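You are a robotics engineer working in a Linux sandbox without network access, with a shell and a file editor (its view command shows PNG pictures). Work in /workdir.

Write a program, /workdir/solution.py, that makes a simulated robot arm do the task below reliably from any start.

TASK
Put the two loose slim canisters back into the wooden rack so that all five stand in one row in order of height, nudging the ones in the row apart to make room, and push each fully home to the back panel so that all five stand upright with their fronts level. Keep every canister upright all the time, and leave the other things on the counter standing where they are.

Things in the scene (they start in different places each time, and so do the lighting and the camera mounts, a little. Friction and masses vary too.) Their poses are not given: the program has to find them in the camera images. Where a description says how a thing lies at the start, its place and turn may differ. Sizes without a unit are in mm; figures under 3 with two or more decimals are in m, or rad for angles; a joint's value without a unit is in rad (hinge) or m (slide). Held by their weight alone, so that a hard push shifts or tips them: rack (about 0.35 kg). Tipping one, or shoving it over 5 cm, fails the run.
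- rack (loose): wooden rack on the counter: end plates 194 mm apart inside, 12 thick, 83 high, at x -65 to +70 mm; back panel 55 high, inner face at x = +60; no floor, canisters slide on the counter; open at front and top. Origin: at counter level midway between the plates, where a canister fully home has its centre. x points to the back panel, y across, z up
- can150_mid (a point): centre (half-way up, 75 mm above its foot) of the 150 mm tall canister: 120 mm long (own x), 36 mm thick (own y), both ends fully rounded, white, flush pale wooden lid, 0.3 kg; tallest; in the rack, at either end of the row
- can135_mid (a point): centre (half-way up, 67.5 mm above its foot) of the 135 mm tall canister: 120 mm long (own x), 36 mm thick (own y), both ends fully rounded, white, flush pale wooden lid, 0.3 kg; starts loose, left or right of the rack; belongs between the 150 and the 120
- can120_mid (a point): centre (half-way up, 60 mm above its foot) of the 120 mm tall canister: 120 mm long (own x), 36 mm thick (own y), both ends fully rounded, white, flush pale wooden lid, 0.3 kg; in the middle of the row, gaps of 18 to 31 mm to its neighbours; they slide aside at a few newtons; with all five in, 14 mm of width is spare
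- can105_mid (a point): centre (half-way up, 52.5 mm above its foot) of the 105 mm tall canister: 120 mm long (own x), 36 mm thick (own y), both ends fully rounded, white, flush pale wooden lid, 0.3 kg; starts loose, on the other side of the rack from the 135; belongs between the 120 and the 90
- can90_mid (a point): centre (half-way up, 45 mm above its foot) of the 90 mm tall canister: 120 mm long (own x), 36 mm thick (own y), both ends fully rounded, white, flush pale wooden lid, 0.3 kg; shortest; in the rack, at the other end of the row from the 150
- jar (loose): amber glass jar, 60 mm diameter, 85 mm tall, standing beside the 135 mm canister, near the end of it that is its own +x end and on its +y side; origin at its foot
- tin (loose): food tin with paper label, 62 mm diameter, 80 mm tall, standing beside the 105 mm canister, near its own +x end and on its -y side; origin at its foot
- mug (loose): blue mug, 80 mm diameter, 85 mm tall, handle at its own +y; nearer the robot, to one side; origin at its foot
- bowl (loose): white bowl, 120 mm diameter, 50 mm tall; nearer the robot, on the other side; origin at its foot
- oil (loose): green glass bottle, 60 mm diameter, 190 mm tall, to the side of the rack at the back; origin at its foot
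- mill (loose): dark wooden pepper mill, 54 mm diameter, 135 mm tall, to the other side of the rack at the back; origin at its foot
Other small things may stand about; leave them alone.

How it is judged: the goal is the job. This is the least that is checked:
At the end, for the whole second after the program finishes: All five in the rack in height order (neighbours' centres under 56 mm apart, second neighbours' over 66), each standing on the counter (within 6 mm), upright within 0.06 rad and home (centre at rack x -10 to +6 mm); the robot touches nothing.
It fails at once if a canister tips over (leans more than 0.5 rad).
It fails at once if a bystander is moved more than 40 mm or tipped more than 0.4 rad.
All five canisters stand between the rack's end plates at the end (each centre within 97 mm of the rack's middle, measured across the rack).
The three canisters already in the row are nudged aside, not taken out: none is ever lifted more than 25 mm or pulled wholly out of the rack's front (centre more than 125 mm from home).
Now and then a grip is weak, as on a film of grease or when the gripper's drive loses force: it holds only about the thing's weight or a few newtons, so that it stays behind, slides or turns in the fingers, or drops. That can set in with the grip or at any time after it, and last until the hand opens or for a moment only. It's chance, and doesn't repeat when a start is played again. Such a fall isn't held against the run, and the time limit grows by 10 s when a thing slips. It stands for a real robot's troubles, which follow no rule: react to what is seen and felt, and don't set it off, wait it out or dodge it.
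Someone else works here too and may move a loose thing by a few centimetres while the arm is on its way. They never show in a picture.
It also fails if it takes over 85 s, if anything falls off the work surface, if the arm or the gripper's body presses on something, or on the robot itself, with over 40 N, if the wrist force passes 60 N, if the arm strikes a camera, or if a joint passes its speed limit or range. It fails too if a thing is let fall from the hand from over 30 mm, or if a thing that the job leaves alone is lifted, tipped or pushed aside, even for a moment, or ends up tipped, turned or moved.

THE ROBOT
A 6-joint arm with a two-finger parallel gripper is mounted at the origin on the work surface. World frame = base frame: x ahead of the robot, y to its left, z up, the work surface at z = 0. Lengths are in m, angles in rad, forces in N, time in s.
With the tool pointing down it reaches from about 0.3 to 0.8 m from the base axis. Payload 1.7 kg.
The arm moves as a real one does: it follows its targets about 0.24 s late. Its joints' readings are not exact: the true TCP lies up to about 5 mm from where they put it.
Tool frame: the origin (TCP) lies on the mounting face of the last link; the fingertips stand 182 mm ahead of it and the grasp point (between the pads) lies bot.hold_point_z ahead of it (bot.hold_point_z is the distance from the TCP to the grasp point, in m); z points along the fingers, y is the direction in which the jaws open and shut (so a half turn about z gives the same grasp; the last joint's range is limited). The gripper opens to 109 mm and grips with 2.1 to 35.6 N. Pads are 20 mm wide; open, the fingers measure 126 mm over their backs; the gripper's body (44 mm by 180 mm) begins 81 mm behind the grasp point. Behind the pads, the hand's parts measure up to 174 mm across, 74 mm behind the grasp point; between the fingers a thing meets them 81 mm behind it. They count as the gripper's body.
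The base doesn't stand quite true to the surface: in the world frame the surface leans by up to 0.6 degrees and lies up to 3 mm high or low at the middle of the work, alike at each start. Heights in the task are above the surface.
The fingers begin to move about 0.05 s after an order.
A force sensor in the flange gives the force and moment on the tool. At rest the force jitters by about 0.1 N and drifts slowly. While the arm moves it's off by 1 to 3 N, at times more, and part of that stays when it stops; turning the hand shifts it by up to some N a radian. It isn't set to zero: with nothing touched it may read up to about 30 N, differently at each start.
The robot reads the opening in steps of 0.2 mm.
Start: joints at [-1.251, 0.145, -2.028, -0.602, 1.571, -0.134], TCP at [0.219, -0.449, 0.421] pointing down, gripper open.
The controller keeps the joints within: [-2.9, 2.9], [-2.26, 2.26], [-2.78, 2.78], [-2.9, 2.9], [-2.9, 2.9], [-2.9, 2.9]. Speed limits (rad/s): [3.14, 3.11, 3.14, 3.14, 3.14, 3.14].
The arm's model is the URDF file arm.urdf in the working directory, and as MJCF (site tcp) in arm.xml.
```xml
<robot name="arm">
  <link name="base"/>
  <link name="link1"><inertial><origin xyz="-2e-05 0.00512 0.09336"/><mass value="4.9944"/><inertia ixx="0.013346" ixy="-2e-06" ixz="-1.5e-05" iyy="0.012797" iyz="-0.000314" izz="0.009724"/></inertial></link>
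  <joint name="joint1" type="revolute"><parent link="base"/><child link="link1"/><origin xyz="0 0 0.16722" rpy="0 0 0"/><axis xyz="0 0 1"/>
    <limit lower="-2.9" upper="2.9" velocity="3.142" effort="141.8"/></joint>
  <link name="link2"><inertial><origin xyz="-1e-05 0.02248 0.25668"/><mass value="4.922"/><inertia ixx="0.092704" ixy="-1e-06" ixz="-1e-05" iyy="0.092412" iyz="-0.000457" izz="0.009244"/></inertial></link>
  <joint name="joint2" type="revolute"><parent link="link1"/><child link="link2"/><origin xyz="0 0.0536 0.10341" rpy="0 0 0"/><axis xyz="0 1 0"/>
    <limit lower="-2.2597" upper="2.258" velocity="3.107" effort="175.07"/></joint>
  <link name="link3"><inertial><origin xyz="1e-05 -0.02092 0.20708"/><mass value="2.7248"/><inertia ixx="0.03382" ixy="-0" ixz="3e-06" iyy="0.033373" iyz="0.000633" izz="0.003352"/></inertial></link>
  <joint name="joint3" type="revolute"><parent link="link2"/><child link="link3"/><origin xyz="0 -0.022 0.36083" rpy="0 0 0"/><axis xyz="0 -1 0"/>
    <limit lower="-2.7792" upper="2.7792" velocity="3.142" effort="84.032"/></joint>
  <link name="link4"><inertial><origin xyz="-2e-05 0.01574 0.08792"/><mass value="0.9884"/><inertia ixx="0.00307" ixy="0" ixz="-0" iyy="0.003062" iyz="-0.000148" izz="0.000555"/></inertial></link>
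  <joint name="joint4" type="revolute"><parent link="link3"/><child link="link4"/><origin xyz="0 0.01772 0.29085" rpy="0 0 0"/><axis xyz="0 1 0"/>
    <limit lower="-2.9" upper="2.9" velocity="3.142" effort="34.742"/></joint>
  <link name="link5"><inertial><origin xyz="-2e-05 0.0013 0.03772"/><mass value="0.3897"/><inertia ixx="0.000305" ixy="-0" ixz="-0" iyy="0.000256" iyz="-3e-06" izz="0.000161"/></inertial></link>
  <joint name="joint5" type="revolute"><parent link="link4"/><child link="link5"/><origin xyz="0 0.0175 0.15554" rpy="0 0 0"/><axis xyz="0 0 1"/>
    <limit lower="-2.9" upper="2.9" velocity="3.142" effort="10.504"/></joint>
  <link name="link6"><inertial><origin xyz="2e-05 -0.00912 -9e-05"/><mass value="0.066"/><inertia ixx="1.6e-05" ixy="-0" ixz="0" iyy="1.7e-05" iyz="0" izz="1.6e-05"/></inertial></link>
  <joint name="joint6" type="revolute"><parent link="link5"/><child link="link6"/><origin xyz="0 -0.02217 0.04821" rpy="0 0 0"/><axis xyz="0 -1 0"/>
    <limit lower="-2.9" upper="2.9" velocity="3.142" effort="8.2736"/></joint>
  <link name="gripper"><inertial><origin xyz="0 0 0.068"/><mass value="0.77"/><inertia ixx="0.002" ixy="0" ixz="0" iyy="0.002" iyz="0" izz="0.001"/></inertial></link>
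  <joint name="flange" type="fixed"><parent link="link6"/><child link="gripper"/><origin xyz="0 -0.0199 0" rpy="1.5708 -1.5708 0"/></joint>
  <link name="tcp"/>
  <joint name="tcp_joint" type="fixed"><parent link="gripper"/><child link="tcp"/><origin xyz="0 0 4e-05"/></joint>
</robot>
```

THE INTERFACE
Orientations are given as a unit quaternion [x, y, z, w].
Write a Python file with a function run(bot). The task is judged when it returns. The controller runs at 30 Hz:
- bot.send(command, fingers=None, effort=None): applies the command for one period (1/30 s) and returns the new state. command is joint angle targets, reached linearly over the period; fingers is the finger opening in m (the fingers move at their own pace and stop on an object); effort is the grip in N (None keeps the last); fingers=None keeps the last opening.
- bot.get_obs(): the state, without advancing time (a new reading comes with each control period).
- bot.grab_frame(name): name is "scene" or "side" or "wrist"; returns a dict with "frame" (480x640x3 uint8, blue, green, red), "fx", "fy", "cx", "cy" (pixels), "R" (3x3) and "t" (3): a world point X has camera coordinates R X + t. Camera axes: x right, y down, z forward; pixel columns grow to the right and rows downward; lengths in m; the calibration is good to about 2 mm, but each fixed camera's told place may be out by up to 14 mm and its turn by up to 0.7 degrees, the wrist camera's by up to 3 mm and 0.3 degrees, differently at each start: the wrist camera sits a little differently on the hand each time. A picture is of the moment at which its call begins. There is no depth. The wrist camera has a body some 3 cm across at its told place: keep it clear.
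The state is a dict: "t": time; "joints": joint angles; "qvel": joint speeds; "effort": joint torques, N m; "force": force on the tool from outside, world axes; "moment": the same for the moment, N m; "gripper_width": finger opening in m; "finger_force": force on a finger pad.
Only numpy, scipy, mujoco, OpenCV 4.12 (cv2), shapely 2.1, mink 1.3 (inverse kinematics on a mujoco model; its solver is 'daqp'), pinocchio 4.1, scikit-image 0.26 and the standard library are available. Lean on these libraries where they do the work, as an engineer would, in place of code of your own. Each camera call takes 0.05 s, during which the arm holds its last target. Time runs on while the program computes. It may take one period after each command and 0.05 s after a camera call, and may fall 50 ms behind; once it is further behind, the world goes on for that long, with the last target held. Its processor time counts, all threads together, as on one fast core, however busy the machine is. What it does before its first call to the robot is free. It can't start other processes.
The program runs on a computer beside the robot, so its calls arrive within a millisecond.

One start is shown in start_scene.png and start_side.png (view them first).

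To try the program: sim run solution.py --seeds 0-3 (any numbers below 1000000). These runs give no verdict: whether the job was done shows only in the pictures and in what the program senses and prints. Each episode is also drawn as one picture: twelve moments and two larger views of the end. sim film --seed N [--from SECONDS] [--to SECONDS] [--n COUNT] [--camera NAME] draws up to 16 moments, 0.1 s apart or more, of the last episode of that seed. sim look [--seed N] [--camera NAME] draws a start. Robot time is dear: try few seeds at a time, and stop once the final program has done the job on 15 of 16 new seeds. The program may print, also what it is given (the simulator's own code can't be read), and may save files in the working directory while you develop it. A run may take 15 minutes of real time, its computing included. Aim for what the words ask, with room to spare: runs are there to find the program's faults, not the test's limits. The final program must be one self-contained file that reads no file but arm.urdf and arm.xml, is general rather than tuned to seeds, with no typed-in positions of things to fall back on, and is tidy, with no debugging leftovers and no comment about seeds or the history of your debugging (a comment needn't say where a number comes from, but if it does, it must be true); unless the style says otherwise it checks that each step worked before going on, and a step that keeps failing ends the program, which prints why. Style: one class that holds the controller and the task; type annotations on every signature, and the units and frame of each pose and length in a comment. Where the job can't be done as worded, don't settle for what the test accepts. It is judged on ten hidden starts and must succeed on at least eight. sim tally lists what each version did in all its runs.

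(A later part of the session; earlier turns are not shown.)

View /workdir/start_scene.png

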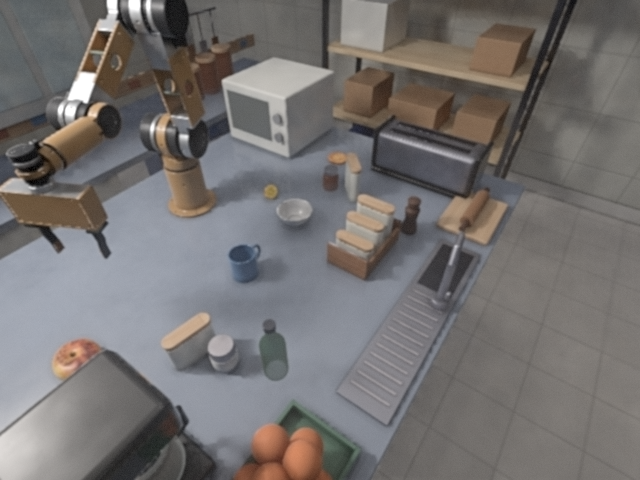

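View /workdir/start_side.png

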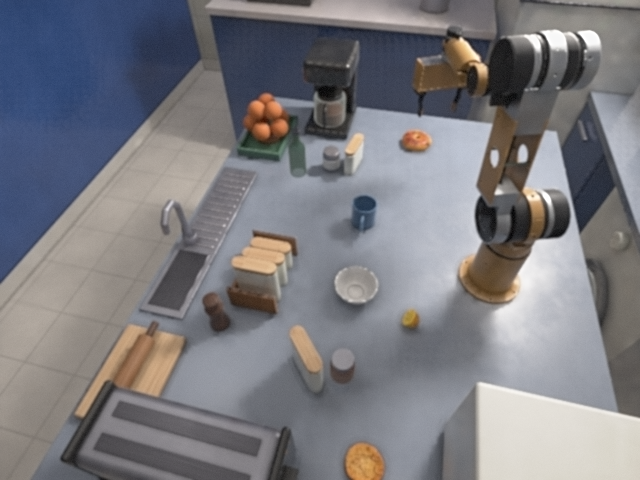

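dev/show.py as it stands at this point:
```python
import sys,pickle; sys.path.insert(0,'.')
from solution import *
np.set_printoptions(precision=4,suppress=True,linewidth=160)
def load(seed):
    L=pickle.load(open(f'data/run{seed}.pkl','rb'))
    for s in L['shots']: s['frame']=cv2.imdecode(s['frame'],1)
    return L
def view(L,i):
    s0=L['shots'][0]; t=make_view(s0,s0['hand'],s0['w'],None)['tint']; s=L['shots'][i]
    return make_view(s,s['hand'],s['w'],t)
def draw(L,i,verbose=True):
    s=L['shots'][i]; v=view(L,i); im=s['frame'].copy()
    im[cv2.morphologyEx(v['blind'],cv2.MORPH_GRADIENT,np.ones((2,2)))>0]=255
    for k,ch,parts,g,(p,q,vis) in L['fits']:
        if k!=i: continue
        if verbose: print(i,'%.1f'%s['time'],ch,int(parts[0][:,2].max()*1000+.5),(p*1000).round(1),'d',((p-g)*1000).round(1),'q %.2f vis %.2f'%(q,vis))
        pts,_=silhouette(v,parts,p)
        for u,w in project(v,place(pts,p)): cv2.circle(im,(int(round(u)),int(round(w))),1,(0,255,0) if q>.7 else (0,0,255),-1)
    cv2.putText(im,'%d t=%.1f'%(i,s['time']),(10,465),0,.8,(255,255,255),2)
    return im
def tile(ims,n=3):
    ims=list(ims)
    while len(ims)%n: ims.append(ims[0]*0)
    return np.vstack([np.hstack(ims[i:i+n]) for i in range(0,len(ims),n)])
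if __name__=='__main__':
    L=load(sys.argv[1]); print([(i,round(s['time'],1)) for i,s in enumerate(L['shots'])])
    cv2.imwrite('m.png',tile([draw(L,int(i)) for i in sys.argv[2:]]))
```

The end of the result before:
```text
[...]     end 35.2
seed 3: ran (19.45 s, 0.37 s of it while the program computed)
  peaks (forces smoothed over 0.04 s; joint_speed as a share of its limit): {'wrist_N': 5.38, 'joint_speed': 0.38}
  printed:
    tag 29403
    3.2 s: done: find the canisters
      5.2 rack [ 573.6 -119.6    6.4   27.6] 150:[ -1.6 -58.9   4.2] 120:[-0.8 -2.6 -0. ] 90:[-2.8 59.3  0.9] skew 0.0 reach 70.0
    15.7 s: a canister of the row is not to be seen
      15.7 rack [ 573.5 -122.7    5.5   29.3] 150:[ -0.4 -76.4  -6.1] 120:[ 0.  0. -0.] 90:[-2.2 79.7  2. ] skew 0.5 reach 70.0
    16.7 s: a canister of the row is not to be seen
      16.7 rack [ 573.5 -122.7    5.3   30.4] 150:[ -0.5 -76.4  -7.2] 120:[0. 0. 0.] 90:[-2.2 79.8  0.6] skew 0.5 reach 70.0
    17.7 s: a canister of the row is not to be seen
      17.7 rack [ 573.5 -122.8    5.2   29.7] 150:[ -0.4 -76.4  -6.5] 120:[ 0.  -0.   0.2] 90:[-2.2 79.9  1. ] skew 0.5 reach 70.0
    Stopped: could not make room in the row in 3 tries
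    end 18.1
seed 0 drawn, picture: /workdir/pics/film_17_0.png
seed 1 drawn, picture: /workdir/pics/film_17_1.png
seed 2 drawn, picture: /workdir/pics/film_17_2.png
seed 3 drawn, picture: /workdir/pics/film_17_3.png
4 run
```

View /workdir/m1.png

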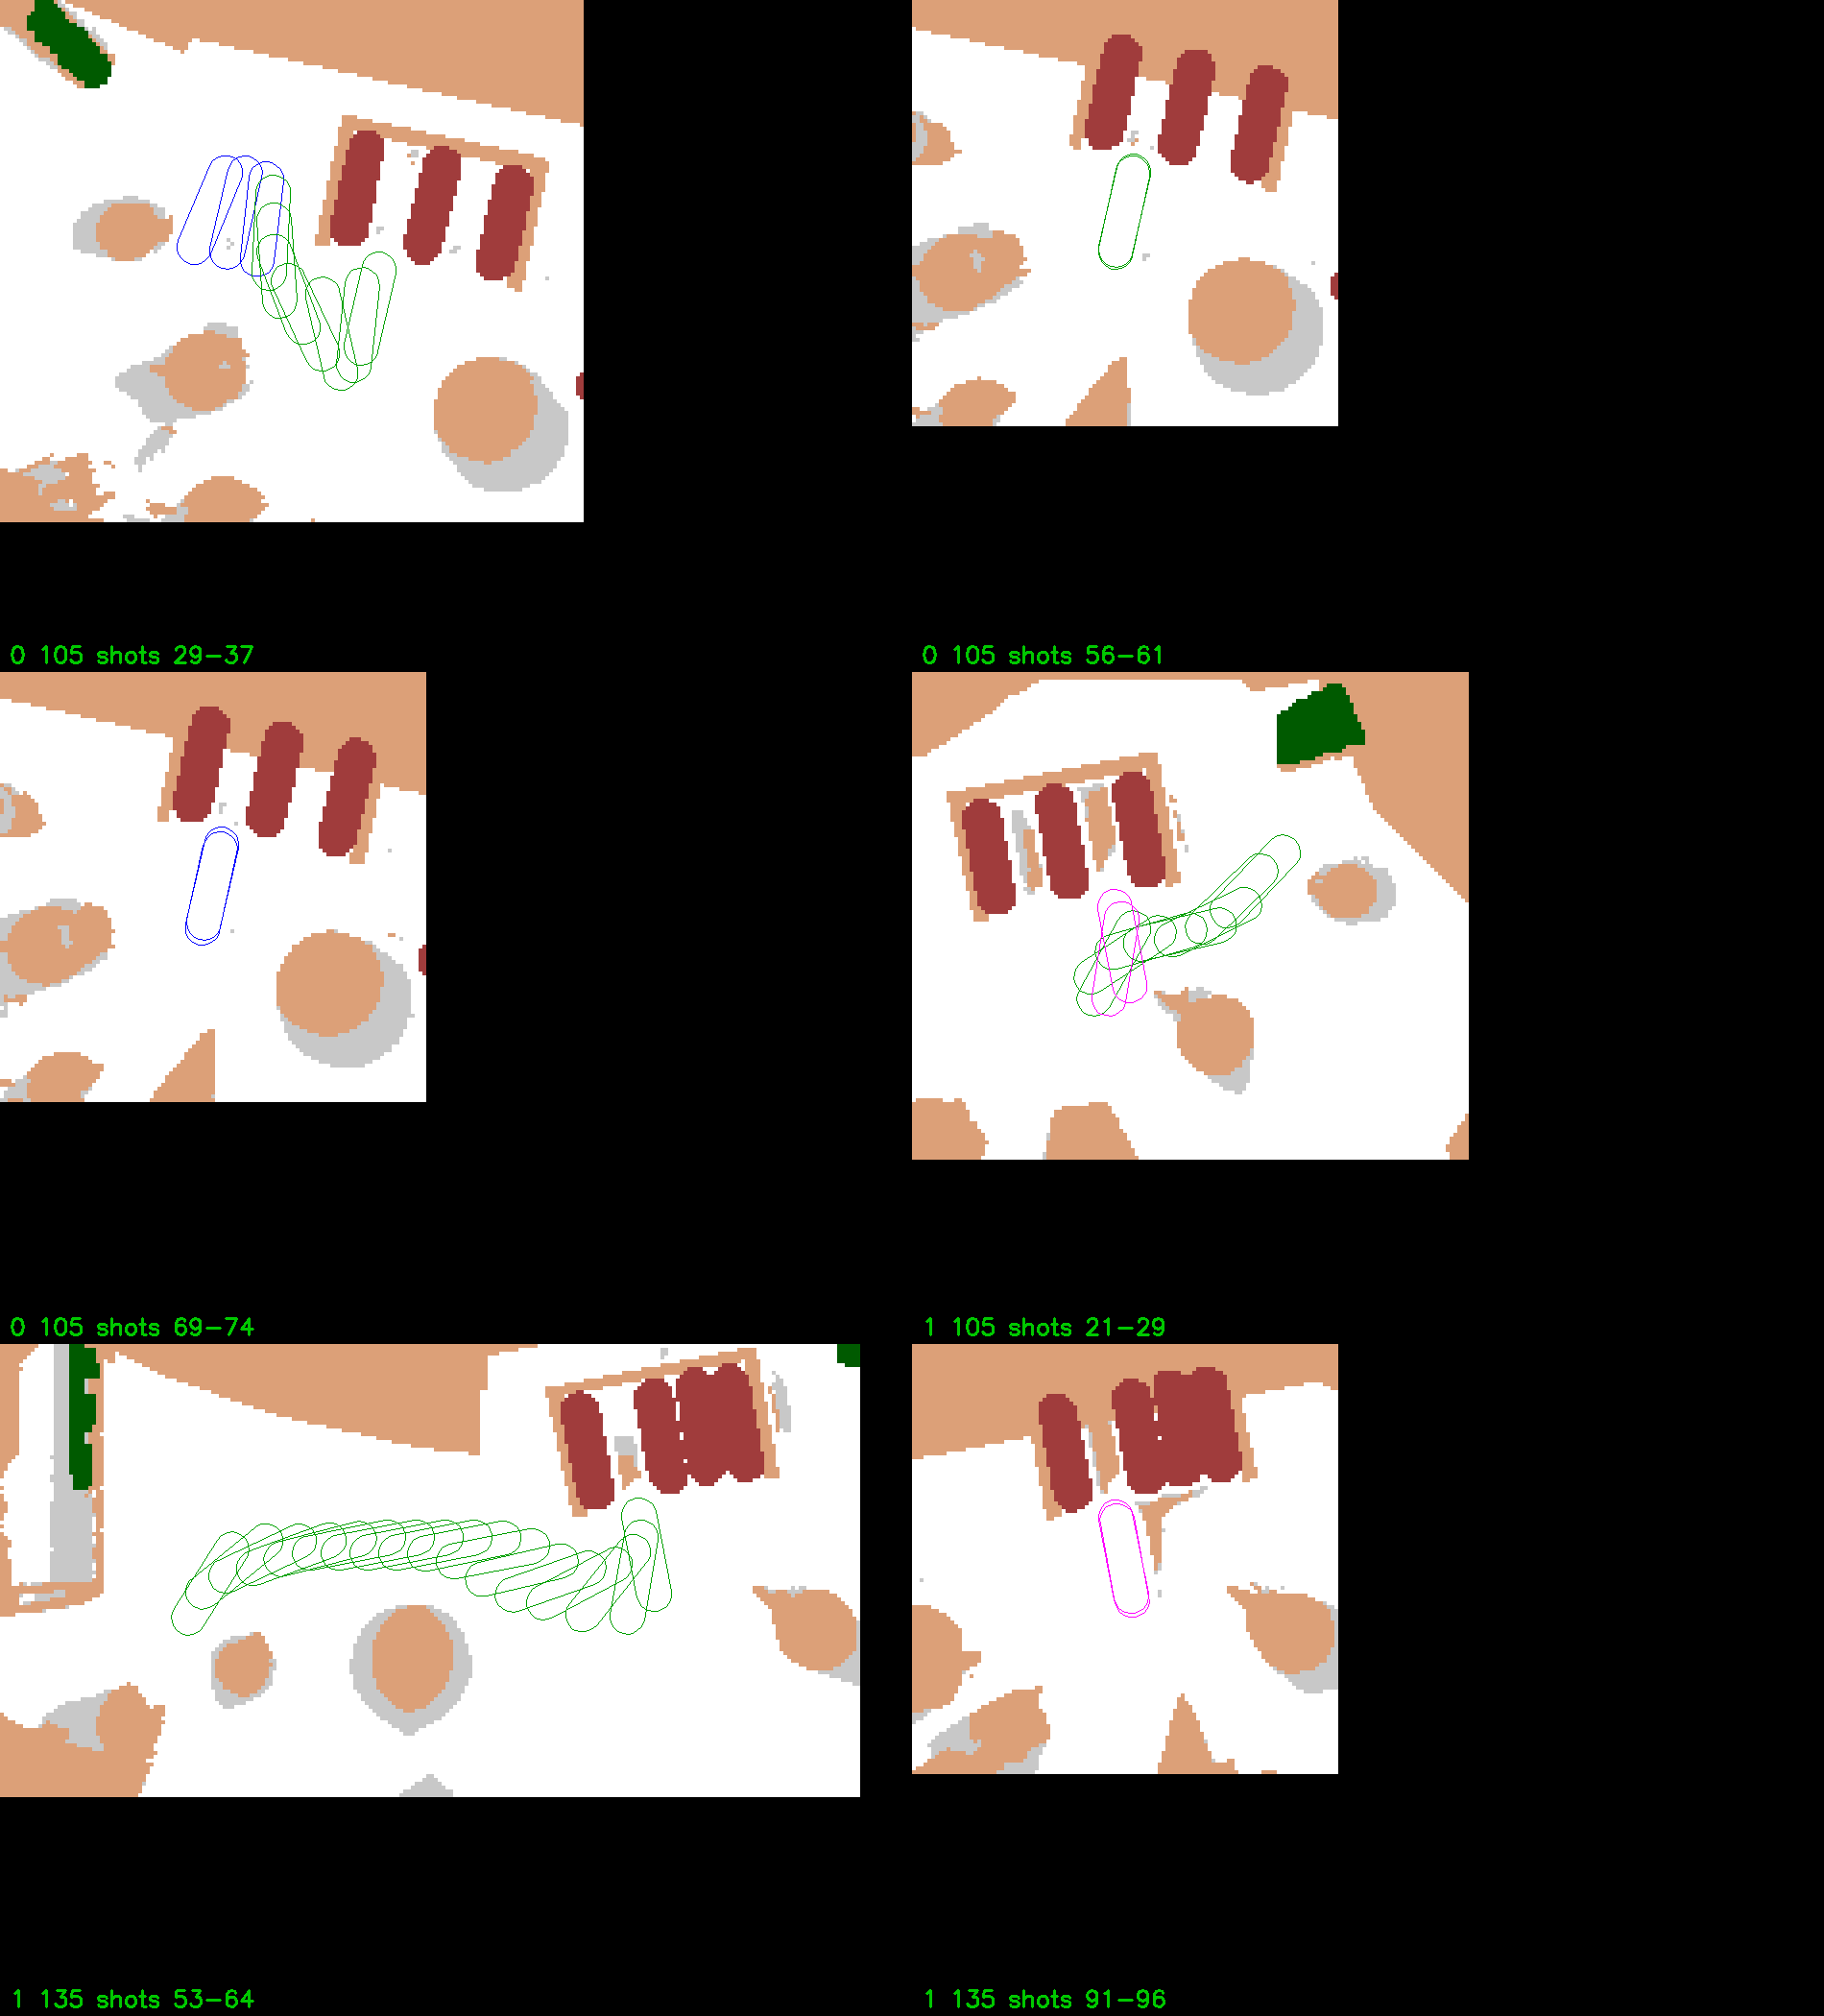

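```bash
cd /workdir; python - <<'E'
import sys; sys.path.insert(0,'dev')
from show import *
L=load(0); g=np.array(L['log'])
print(g[(g[:,0]>46.2)&(g[:,0]<48.3)][:,[0,1,2,3,11,12,13,14,15,17,18]])
T=[s['time'] for s in L['shots']]
at=lambda T,t:int(np.argmin(np.abs(np.array(T)-t)))
ims=[draw(L,at(T,t)) for t in (15.7,33.7,46.6,49,50.8)]
L=load(1);T=[s['time'] for s in L['shots']]; ims+=[draw(L,at(T,45.3))]
L=load(2);T=[s['time'] for s in L['shots']]; i=at(T,15.9); ims+=[draw(L,k) for k in (i-7,i-6,i-2,i-1,i)]
L=load(3);T=[s['time'] for s in L['shots']]; ims+=[draw(L,at(T,15.7))]
cv2.imwrite('m.png',tile(ims))
E
sim film --seed 0 --from 46.4 --to 48.4 --n 12
```

View /workdir/m.png

```text
[[ 46.2167   0.4149   0.0105   0.089   -4.5405   3.5741  -9.8656   0.0541   0.       0.054   30.    ]
 [ 46.25     0.4149   0.0105   0.0874  -4.8649   3.9779 -10.4044   0.0541   0.       0.054   30.    ]
 [ 46.2833   0.4149   0.0105   0.0864  -4.4734   3.4604 -10.7787   0.0541   0.       0.054   30.    ]
 [ 46.3167   0.4149   0.0105   0.0859  -5.2283   3.603  -11.1049   0.0541   0.       0.054   30.    ]
 [ 46.35     0.4149   0.0105   0.0857  -5.5547   3.6258 -11.4868   0.0541   0.       0.054   30.    ]
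 [ 46.3833   0.4149   0.0105   0.0857  -5.4336   4.1132 -10.7474   0.0541   0.       0.054   30.    ]
 [ 46.4167   0.4149   0.0105   0.0857  -5.4825   4.3117 -11.1175   0.0541   0.       0.054   30.    ]
 [ 46.45     0.4149   0.0105   0.0857  -5.4072   4.2775 -10.6546   0.0541   0.       0.054   30.    ]
 [ 46.4833   0.4149   0.0105   0.0857  -5.1382   4.4384 -10.274    0.0541   0.       0.054   30.    ]
 [ 46.5667   0.4149   0.0105   0.0857  -5.4888   4.1911  -9.819    0.0541   0.       0.      30.    ]
 [ 46.6      0.4149   0.0105   0.0857  -5.4004   3.7373 -10.2097   0.0535   0.       0.      30.    ]
 [ 46.6333   0.4149   0.0105   0.0857  -5.2189   3.9378  -9.9894   0.0505   0.       0.      30.    ]
 [ 46.6667   0.4149   0.0105   0.0857  -5.2948   3.9732 -10.017    0.0466   0.       0.      30.    ]
 [ 46.7      0.4149   0.0105   0.0857  -5.1488   4.1892 -10.0441   0.042    0.       0.      30.    ]
 [ 46.7333   0.4149   0.0105   0.0857  -5.0297   3.7593 -10.1856   0.037    0.       0.      30.    ]
 [ 46.7667   0.4149   0.0105   0.0857  -5.0914   4.1596 -11.0147   0.0358  29.9567   0.      30.    ]
 [ 46.8      0.4149   0.0105   0.0857  -5.0173   4.3236 -10.7676   0.0358  29.9577   0.      30.    ]
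 [ 46.8833   0.4149   0.0105   0.0857  -5.082    4.2227 -10.7086   0.0358  29.958    0.      30.    ]
 [ 46.9167   0.4149   0.0105   0.0858  -5.2064   3.6081 -10.1335   0.0358  24.6398   0.      30.    ]
 [ 46.95     0.4149   0.0105   0.086   -5.2386   3.5438 -10.2388   0.036   17.4046   0.      30.    ]
 [ 46.9833   0.4149   0.0105   0.0866  -5.2198   3.6896  -9.887    0.036   16.0085   0.      30.    ]
 [ 47.0167   0.4149   0.0105   0.0876  -5.3993   3.44   -11.0832   0.036   15.691    0.      30.    ]
 [ 47.05     0.4149   0.0105   0.0892  -5.516    3.8882 -12.3292   0.036   15.6156   0.      30.    ]
 [ 47.0833   0.4149   0.0105   0.0913  -5.1893   3.905  -11.391    0.036   15.5971   0.      30.    ]
 [ 47.1167   0.4149   0.0105   0.0938  -4.5707   3.9382 -11.8217   0.036   15.5925   0.      30.    ]
 [ 47.15     0.4149   0.0105   0.0964  -4.95     4.0002 -11.9507   0.036   15.5915   0.      30.    ]
 [ 47.1833   0.4149   0.0105   0.099   -4.9864   4.1272 -12.7163   0.036   15.591    0.      30.    ]
 [ 47.2167   0.415    0.0104   0.1017  -4.6233   4.5304 -13.3568   0.036   15.5909   0.      30.    ]
 [ 47.25     0.415    0.0104   0.1044  -4.7986   4.6336 -12.6643   0.036   15.5909   0.      30.    ]
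 [ 47.2833   0.415    0.0104   0.107   -5.0895   4.2689 -11.9883   0.036   15.5907   0.      30.    ]
 [ 47.3167   0.415    0.0104   0.1097  -4.5848   4.378  -12.0449   0.0358  15.5901   0.      30.    ]
 [ 47.35     0.415    0.0104   0.1124  -4.8926   4.4514 -12.3594   0.0358  15.5888   0.      30.    ]
 [ 47.3833   0.415    0.0104   0.115   -4.7842   5.0202 -11.897    0.0356  15.5813   0.      30.    ]
 [ 47.4167   0.415    0.0104   0.1177  -5.4706   3.9981  -8.2831   0.0339  10.49     0.      30.    ]
 [ 47.45     0.415    0.0104   0.1204  -5.2887   3.7669 -10.5593   0.0235   0.       0.      30.    ]
 [ 47.4833   0.4131   0.0106   0.1115  -5.5178   4.1873 -10.5427   0.0131   0.       0.      30.    ]
 [ 47.5167   0.4131   0.0106   0.1115  -5.3899   3.5226 -11.0787   0.0064   0.       0.      30.    ]
 [ 47.55     0.4131   0.0106   0.1115  -5.1335   4.3476 -10.1458   0.0031   0.       0.      30.    ]
 [ 47.5833   0.4131   0.0106   0.1115  -5.416    3.8657  -8.831    0.0017   0.       0.      30.    ]
 [ 47.6167   0.4131   0.0106   0.1115  -5.3948   3.8756  -9.6998   0.0008   0.       0.      30.    ]
 [ 47.65     0.4131   0.0106   0.1115  -5.9986   3.9931 -10.5997   0.0004   0.       0.      30.    ]
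 [ 47.6833   0.4131   0.0106   0.1115  -5.6232   4.3557  -9.8465   0.0004   0.       0.      10.    ]
 [ 47.7167   0.4145   0.0104   0.1182  -5.1556   4.4971 -10.1563   0.0004   0.       0.      10.    ]
 [ 47.75     0.4145   0.0104   0.1182  -5.0456   4.6549 -10.4136   0.0004   0.       0.      10.    ]
 [ 47.7833   0.4145   0.0104   0.1182  -5.0668   4.1718 -11.4838   0.0004   0.       0.      10.    ]
 [ 47.8167   0.4145   0.0104   0.1182  -5.1142   3.9408 -10.2772   0.0004   0.       0.      10.    ]
 [ 47.85     0.4145   0.0104   0.1182  -4.8199   3.9019 -10.011    0.0004   0.       0.      10.    ]
 [ 47.8833   0.4145   0.0104   0.1182  -4.5505   5.0241 -10.8198   0.0004   0.       0.      10.    ]
 [ 47.9167   0.4145   0.0104   0.1182  -4.5233   4.1904 -10.6317   0.0004   0.       0.05    30.    ]
 [ 47.95     0.4145   0.0104   0.1182  -4.7418   4.2799 -10.3973   0.001    0.       0.05    30.    ]
 [ 47.9833   0.4145   0.0104   0.1182  -4.7444   4.0002 -10.593    0.004    0.       0.05    30.    ]
 [ 48.0167   0.4145   0.0104   0.1182  -4.6692   4.3461 -10.196    0.0079   0.       0.05    30.    ]
 [ 48.05     0.4145   0.0104   0.1182  -4.9535   4.1541 -10.3409   0.0125   0.       0.05    30.    ]
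 [ 48.0833   0.4145   0.0104   0.1182  -5.2579   3.9959 -10.7422   0.0175   0.       0.05    30.    ]
 [ 48.1167   0.4145   0.0104   0.1182  -5.5822   4.1651 -10.4952   0.0225   0.       0.05    30.    ]
 [ 48.15     0.4145   0.0104   0.1182  -5.4996   3.7737 -10.2198   0.0277   0.       0.05    30.    ]
 [ 48.1833   0.4145   0.0104   0.1182  -5.12     3.9484 -10.3671   0.0329   0.       0.05    30.    ]
 [ 48.2167   0.4145   0.0104   0.1182  -5.0689   4.0999 -10.4776   0.0381   0.       0.05    30.    ]
 [ 48.25     0.4145   0.0104   0.1182  -5.5107   3.891  -10.4059   0.0433   0.       0.05    30.    ]
 [ 48.2833   0.4145   0.0104   0.1182  -5.7018   4.06   -10.588    0.0466   0.       0.05    30.    ]]
20 15.7 paleness 150 [ 536.6 -136.2    5.3 -228.7] d [ 0.9  0.9  2.5 -7.9] q 0.70 vis 1.00
20 15.7 paleness 120 [ 553.4  -61.9    2.9 -219.3] d [ 0.6 -1.1 -1.3  1.4] q 0.96 vis 1.00
20 15.7 paleness 90 [ 571.2   16.5    6.9 -217.4] d [0.2 0.3 2.4 2.3] q 1.00 vis 1.00
20 15.7 paleness 120 [ 553.4  -61.9    2.9 2922.2] d [-1.9 -0.7  2.9 -9.9] q 0.97 vis 1.00
20 15.7 paleness 120 [ 553.4  -61.9    2.9 2922.1] d [-0.   0.  -0.  -0.1] q 0.97 vis 1.00
20 15.7 paleness 120 [ 571.2   16.5  -23.1 2924.2] d [ -0.1   1.7 -23.1  -7.9] q 1.00 vis 1.00
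20 15.7 paleness 120 [ 571.2   16.5  -23.1 2924.2] d [ 0.  -0.  -0.  -0.1] q 1.00 vis 1.00
20 15.7 paleness 120 [ 549.8  166.3   -7.6 2722.9] d [-1.5  7.5 -7.6  0.1] q 0.69 vis 1.00
20 15.7 paleness 120 [ 549.7  166.3   -7.7 2722.6] d [-0.   0.1 -0.1 -0.3] q 0.69 vis 1.00
20 15.7 paleness 120 [ 536.6 -136.2   35.2 2913.2] d [ 17.3  21.   35.2 -19. ] q 0.72 vis 1.00
20 15.7 paleness 120 [ 536.6 -136.2   35.2 2912.9] d [ 0.  -0.  -0.  -0.2] q 0.70 vis 1.00
20 15.7 paleness 150 [ 536.6 -136.2    5.3 -228.7] d [ 0.9  0.9  2.5 -7.9] q 0.70 vis 1.00
20 15.7 paleness 120 [ 553.4  -62.     2.8 2922.4] d [-0.  -0.  -0.1  0.2] q 0.95 vis 1.00
20 15.7 paleness 90 [ 571.2   16.5    6.9 2924.3] d [-0.   0.   0.   0.2] q 1.00 vis 1.00
55 33.7 paleness 105 [ 447.7    2.2   12.2 -219.9] d [ 0.2 -0.3 -0.6  6.4] q 1.00 vis 0.55
55 33.7 paleness 120 [ 553.5  -62.4    3.1 -220.4] d [-0.1 -0.8  0.   0. ] q 0.62 vis 0.24
55 33.7 paleness 90 [ 570.5   15.6    6.6 -216.6] d [-0.7 -1.2  0.   0. ] q 0.97 vis 0.31
76 46.5 paleness 105 [ 440.4    4.1    2.9 -219.5] d [ 0.2 -0.1 -0.8 -1.4] q 1.00 vis 0.88
83 50.8 paleness 105 [ 439.4    4.8    2.1 -214.8] d [ -0.4   0.6 -33.6   2.6] q 1.00 vis 1.00
83 50.8 paleness 120 [ 439.4    4.8  -13.  2926.4] d [ -3.2   1.1 -13.   -5.7] q 1.00 vis 1.00
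83 50.8 paleness 120 [ 439.4    4.8  -13.  2926.4] d [ 0. -0.  0. -0.] q 1.00 vis 1.00
83 50.8 paleness 120 [ 571.2   16.3  -20.6 2929.5] d [  8.7   0.6 -20.6  -2.7] q 1.00 vis 0.55
83 50.8 paleness 120 [ 571.3   16.4  -21.3 2929.1] d [ 0.1  0.1 -0.7 -0.4] q 1.00 vis 0.55
83 50.8 paleness 120 [ 554.3  -61.9    1.8 2935.8] d [ 3.8 -1.7  1.8  3.6] q 1.00 vis 0.50
83 50.8 paleness 120 [ 554.3  -61.9    1.9 2935.2] d [-0.   0.   0.2 -0.6] q 1.00 vis 0.50
90 45.3 paleness 135 [478.3 -39.   12.1 197. ] d [-0.  -0.1  1.2 -1.3] q 1.00 vis 0.54
90 45.3 paleness 150 [587.8  23.4   1.9 193. ] d [ 0.6 -0.   0.   0. ] q 0.62 vis 0.24
90 45.3 paleness 120 [603.8 -54.2   2.3 195.7] d [ 0.7 -1.1  0.   0. ] q 1.00 vis 0.20
13 7.8 warmth 83 [ 628.2 -107.1    4.5 -188.9] d [0.8 0.1 0.  1.1] q 0.68 vis 0.66
14 9.1 paleness 150 [ 612.2 -183.8    3.5 -198. ] d [ 0.1  0.6 -1.3 -8.7] q 1.00 vis 0.37
18 11.9 warmth 83 [ 627.8 -107.9    4.5 -188.4] d [-0.4 -0.8  0.   0.5] q 0.97 vis 0.48
19 14.2 paleness 120 [ 625.8 -108.6    5.  -187.2] d [-0.1 -0.1 -0.4  2.2] q 1.00 vis 0.37
20 15.9 paleness 150 [ 611.6 -180.8   10.  -195.7] d [-0.6  3.   6.5  2.3] q 0.85 vis 1.00
20 15.9 paleness 120 [ 626.8 -109.7    4.2 -191.7] d [ 1.  -1.1 -0.8 -4.5] q 0.97 vis 1.00
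20 15.9 paleness 90 [ 641.9  -31.4    4.4 -185.9] d [ 1.  -0.6 -0.1  2.5] q 0.99 vis 1.00
20 15.9 warmth 83 [ 627.  -107.8    6.2 -187.9] d [-0.8  0.1  0.   0.5] q 0.91 vis 0.41
20 15.9 warmth 83 [ 627.  -107.8    6.2 -187.8] d [ 1.4 11.9  0.   0.6] q 0.91 vis 0.41
20 15.9 warmth 83 [ 627.  -107.8    6.2 -187.8] d [ -3.1 -11.7   0.    0.6] q 0.91 vis 0.41
20 15.7 paleness 150 [ 575.1 -199.     5.7   31.4] d [-0.2  0.1 -0.1  8.2] q 0.66 vis 1.00
20 15.7 paleness 120 [ 573.5 -122.7    5.5   29.3] d [ 0.2 -0.3 -0.5  2.6] q 0.99 vis 1.00
20 15.7 paleness 90 [569.  -43.1   8.1  31.3] d [ 0.3 -0.1  1.7  4.1] q 1.00 vis 1.00
20 15.7 paleness 120 [ 573.5 -122.7    5.6   29.3] d [ 2.3 -0.4  5.6 29.3] q 0.99 vis 1.00
20 15.7 paleness 120 [ 573.5 -122.7    5.5   29.3] d [-0.  -0.  -0.1  0.1] q 0.98 vis 1.00
20 15.7 paleness 120 [569.  -43.1 -21.9  31.3] d [ -2.3   3.3 -21.9  31.3] q 1.00 vis 1.00
20 15.7 paleness 120 [569.  -43.1 -21.9  31.2] d [ 0.  -0.   0.1 -0.2] q 1.00 vis 1.00
20 15.7 paleness 120 [ 575.1 -199.1   35.7   31.1] d [11.9 23.3 35.7 31.1] q 0.65 vis 1.00
20 15.7 paleness 120 [ 575.2 -199.1   35.7   31.1] d [0. 0. 0. 0.] q 0.66 vis 1.00
20 15.7 paleness 150 [ 575.1 -199.     5.7   31.4] d [-0.2  0.1 -0.1  8.2] q 0.66 vis 1.00
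20 15.7 paleness 120 [ 573.5 -122.7    5.5   29.3] d [ 0.  0.  0. -0.] q 0.98 vis 1.00
20 15.7 paleness 90 [569.  -43.1   8.1  31.3] d [ 0.  -0.  -0.   0.1] q 1.00 vis 1.00
picture: /workdir/pics/part_0_0.png
```

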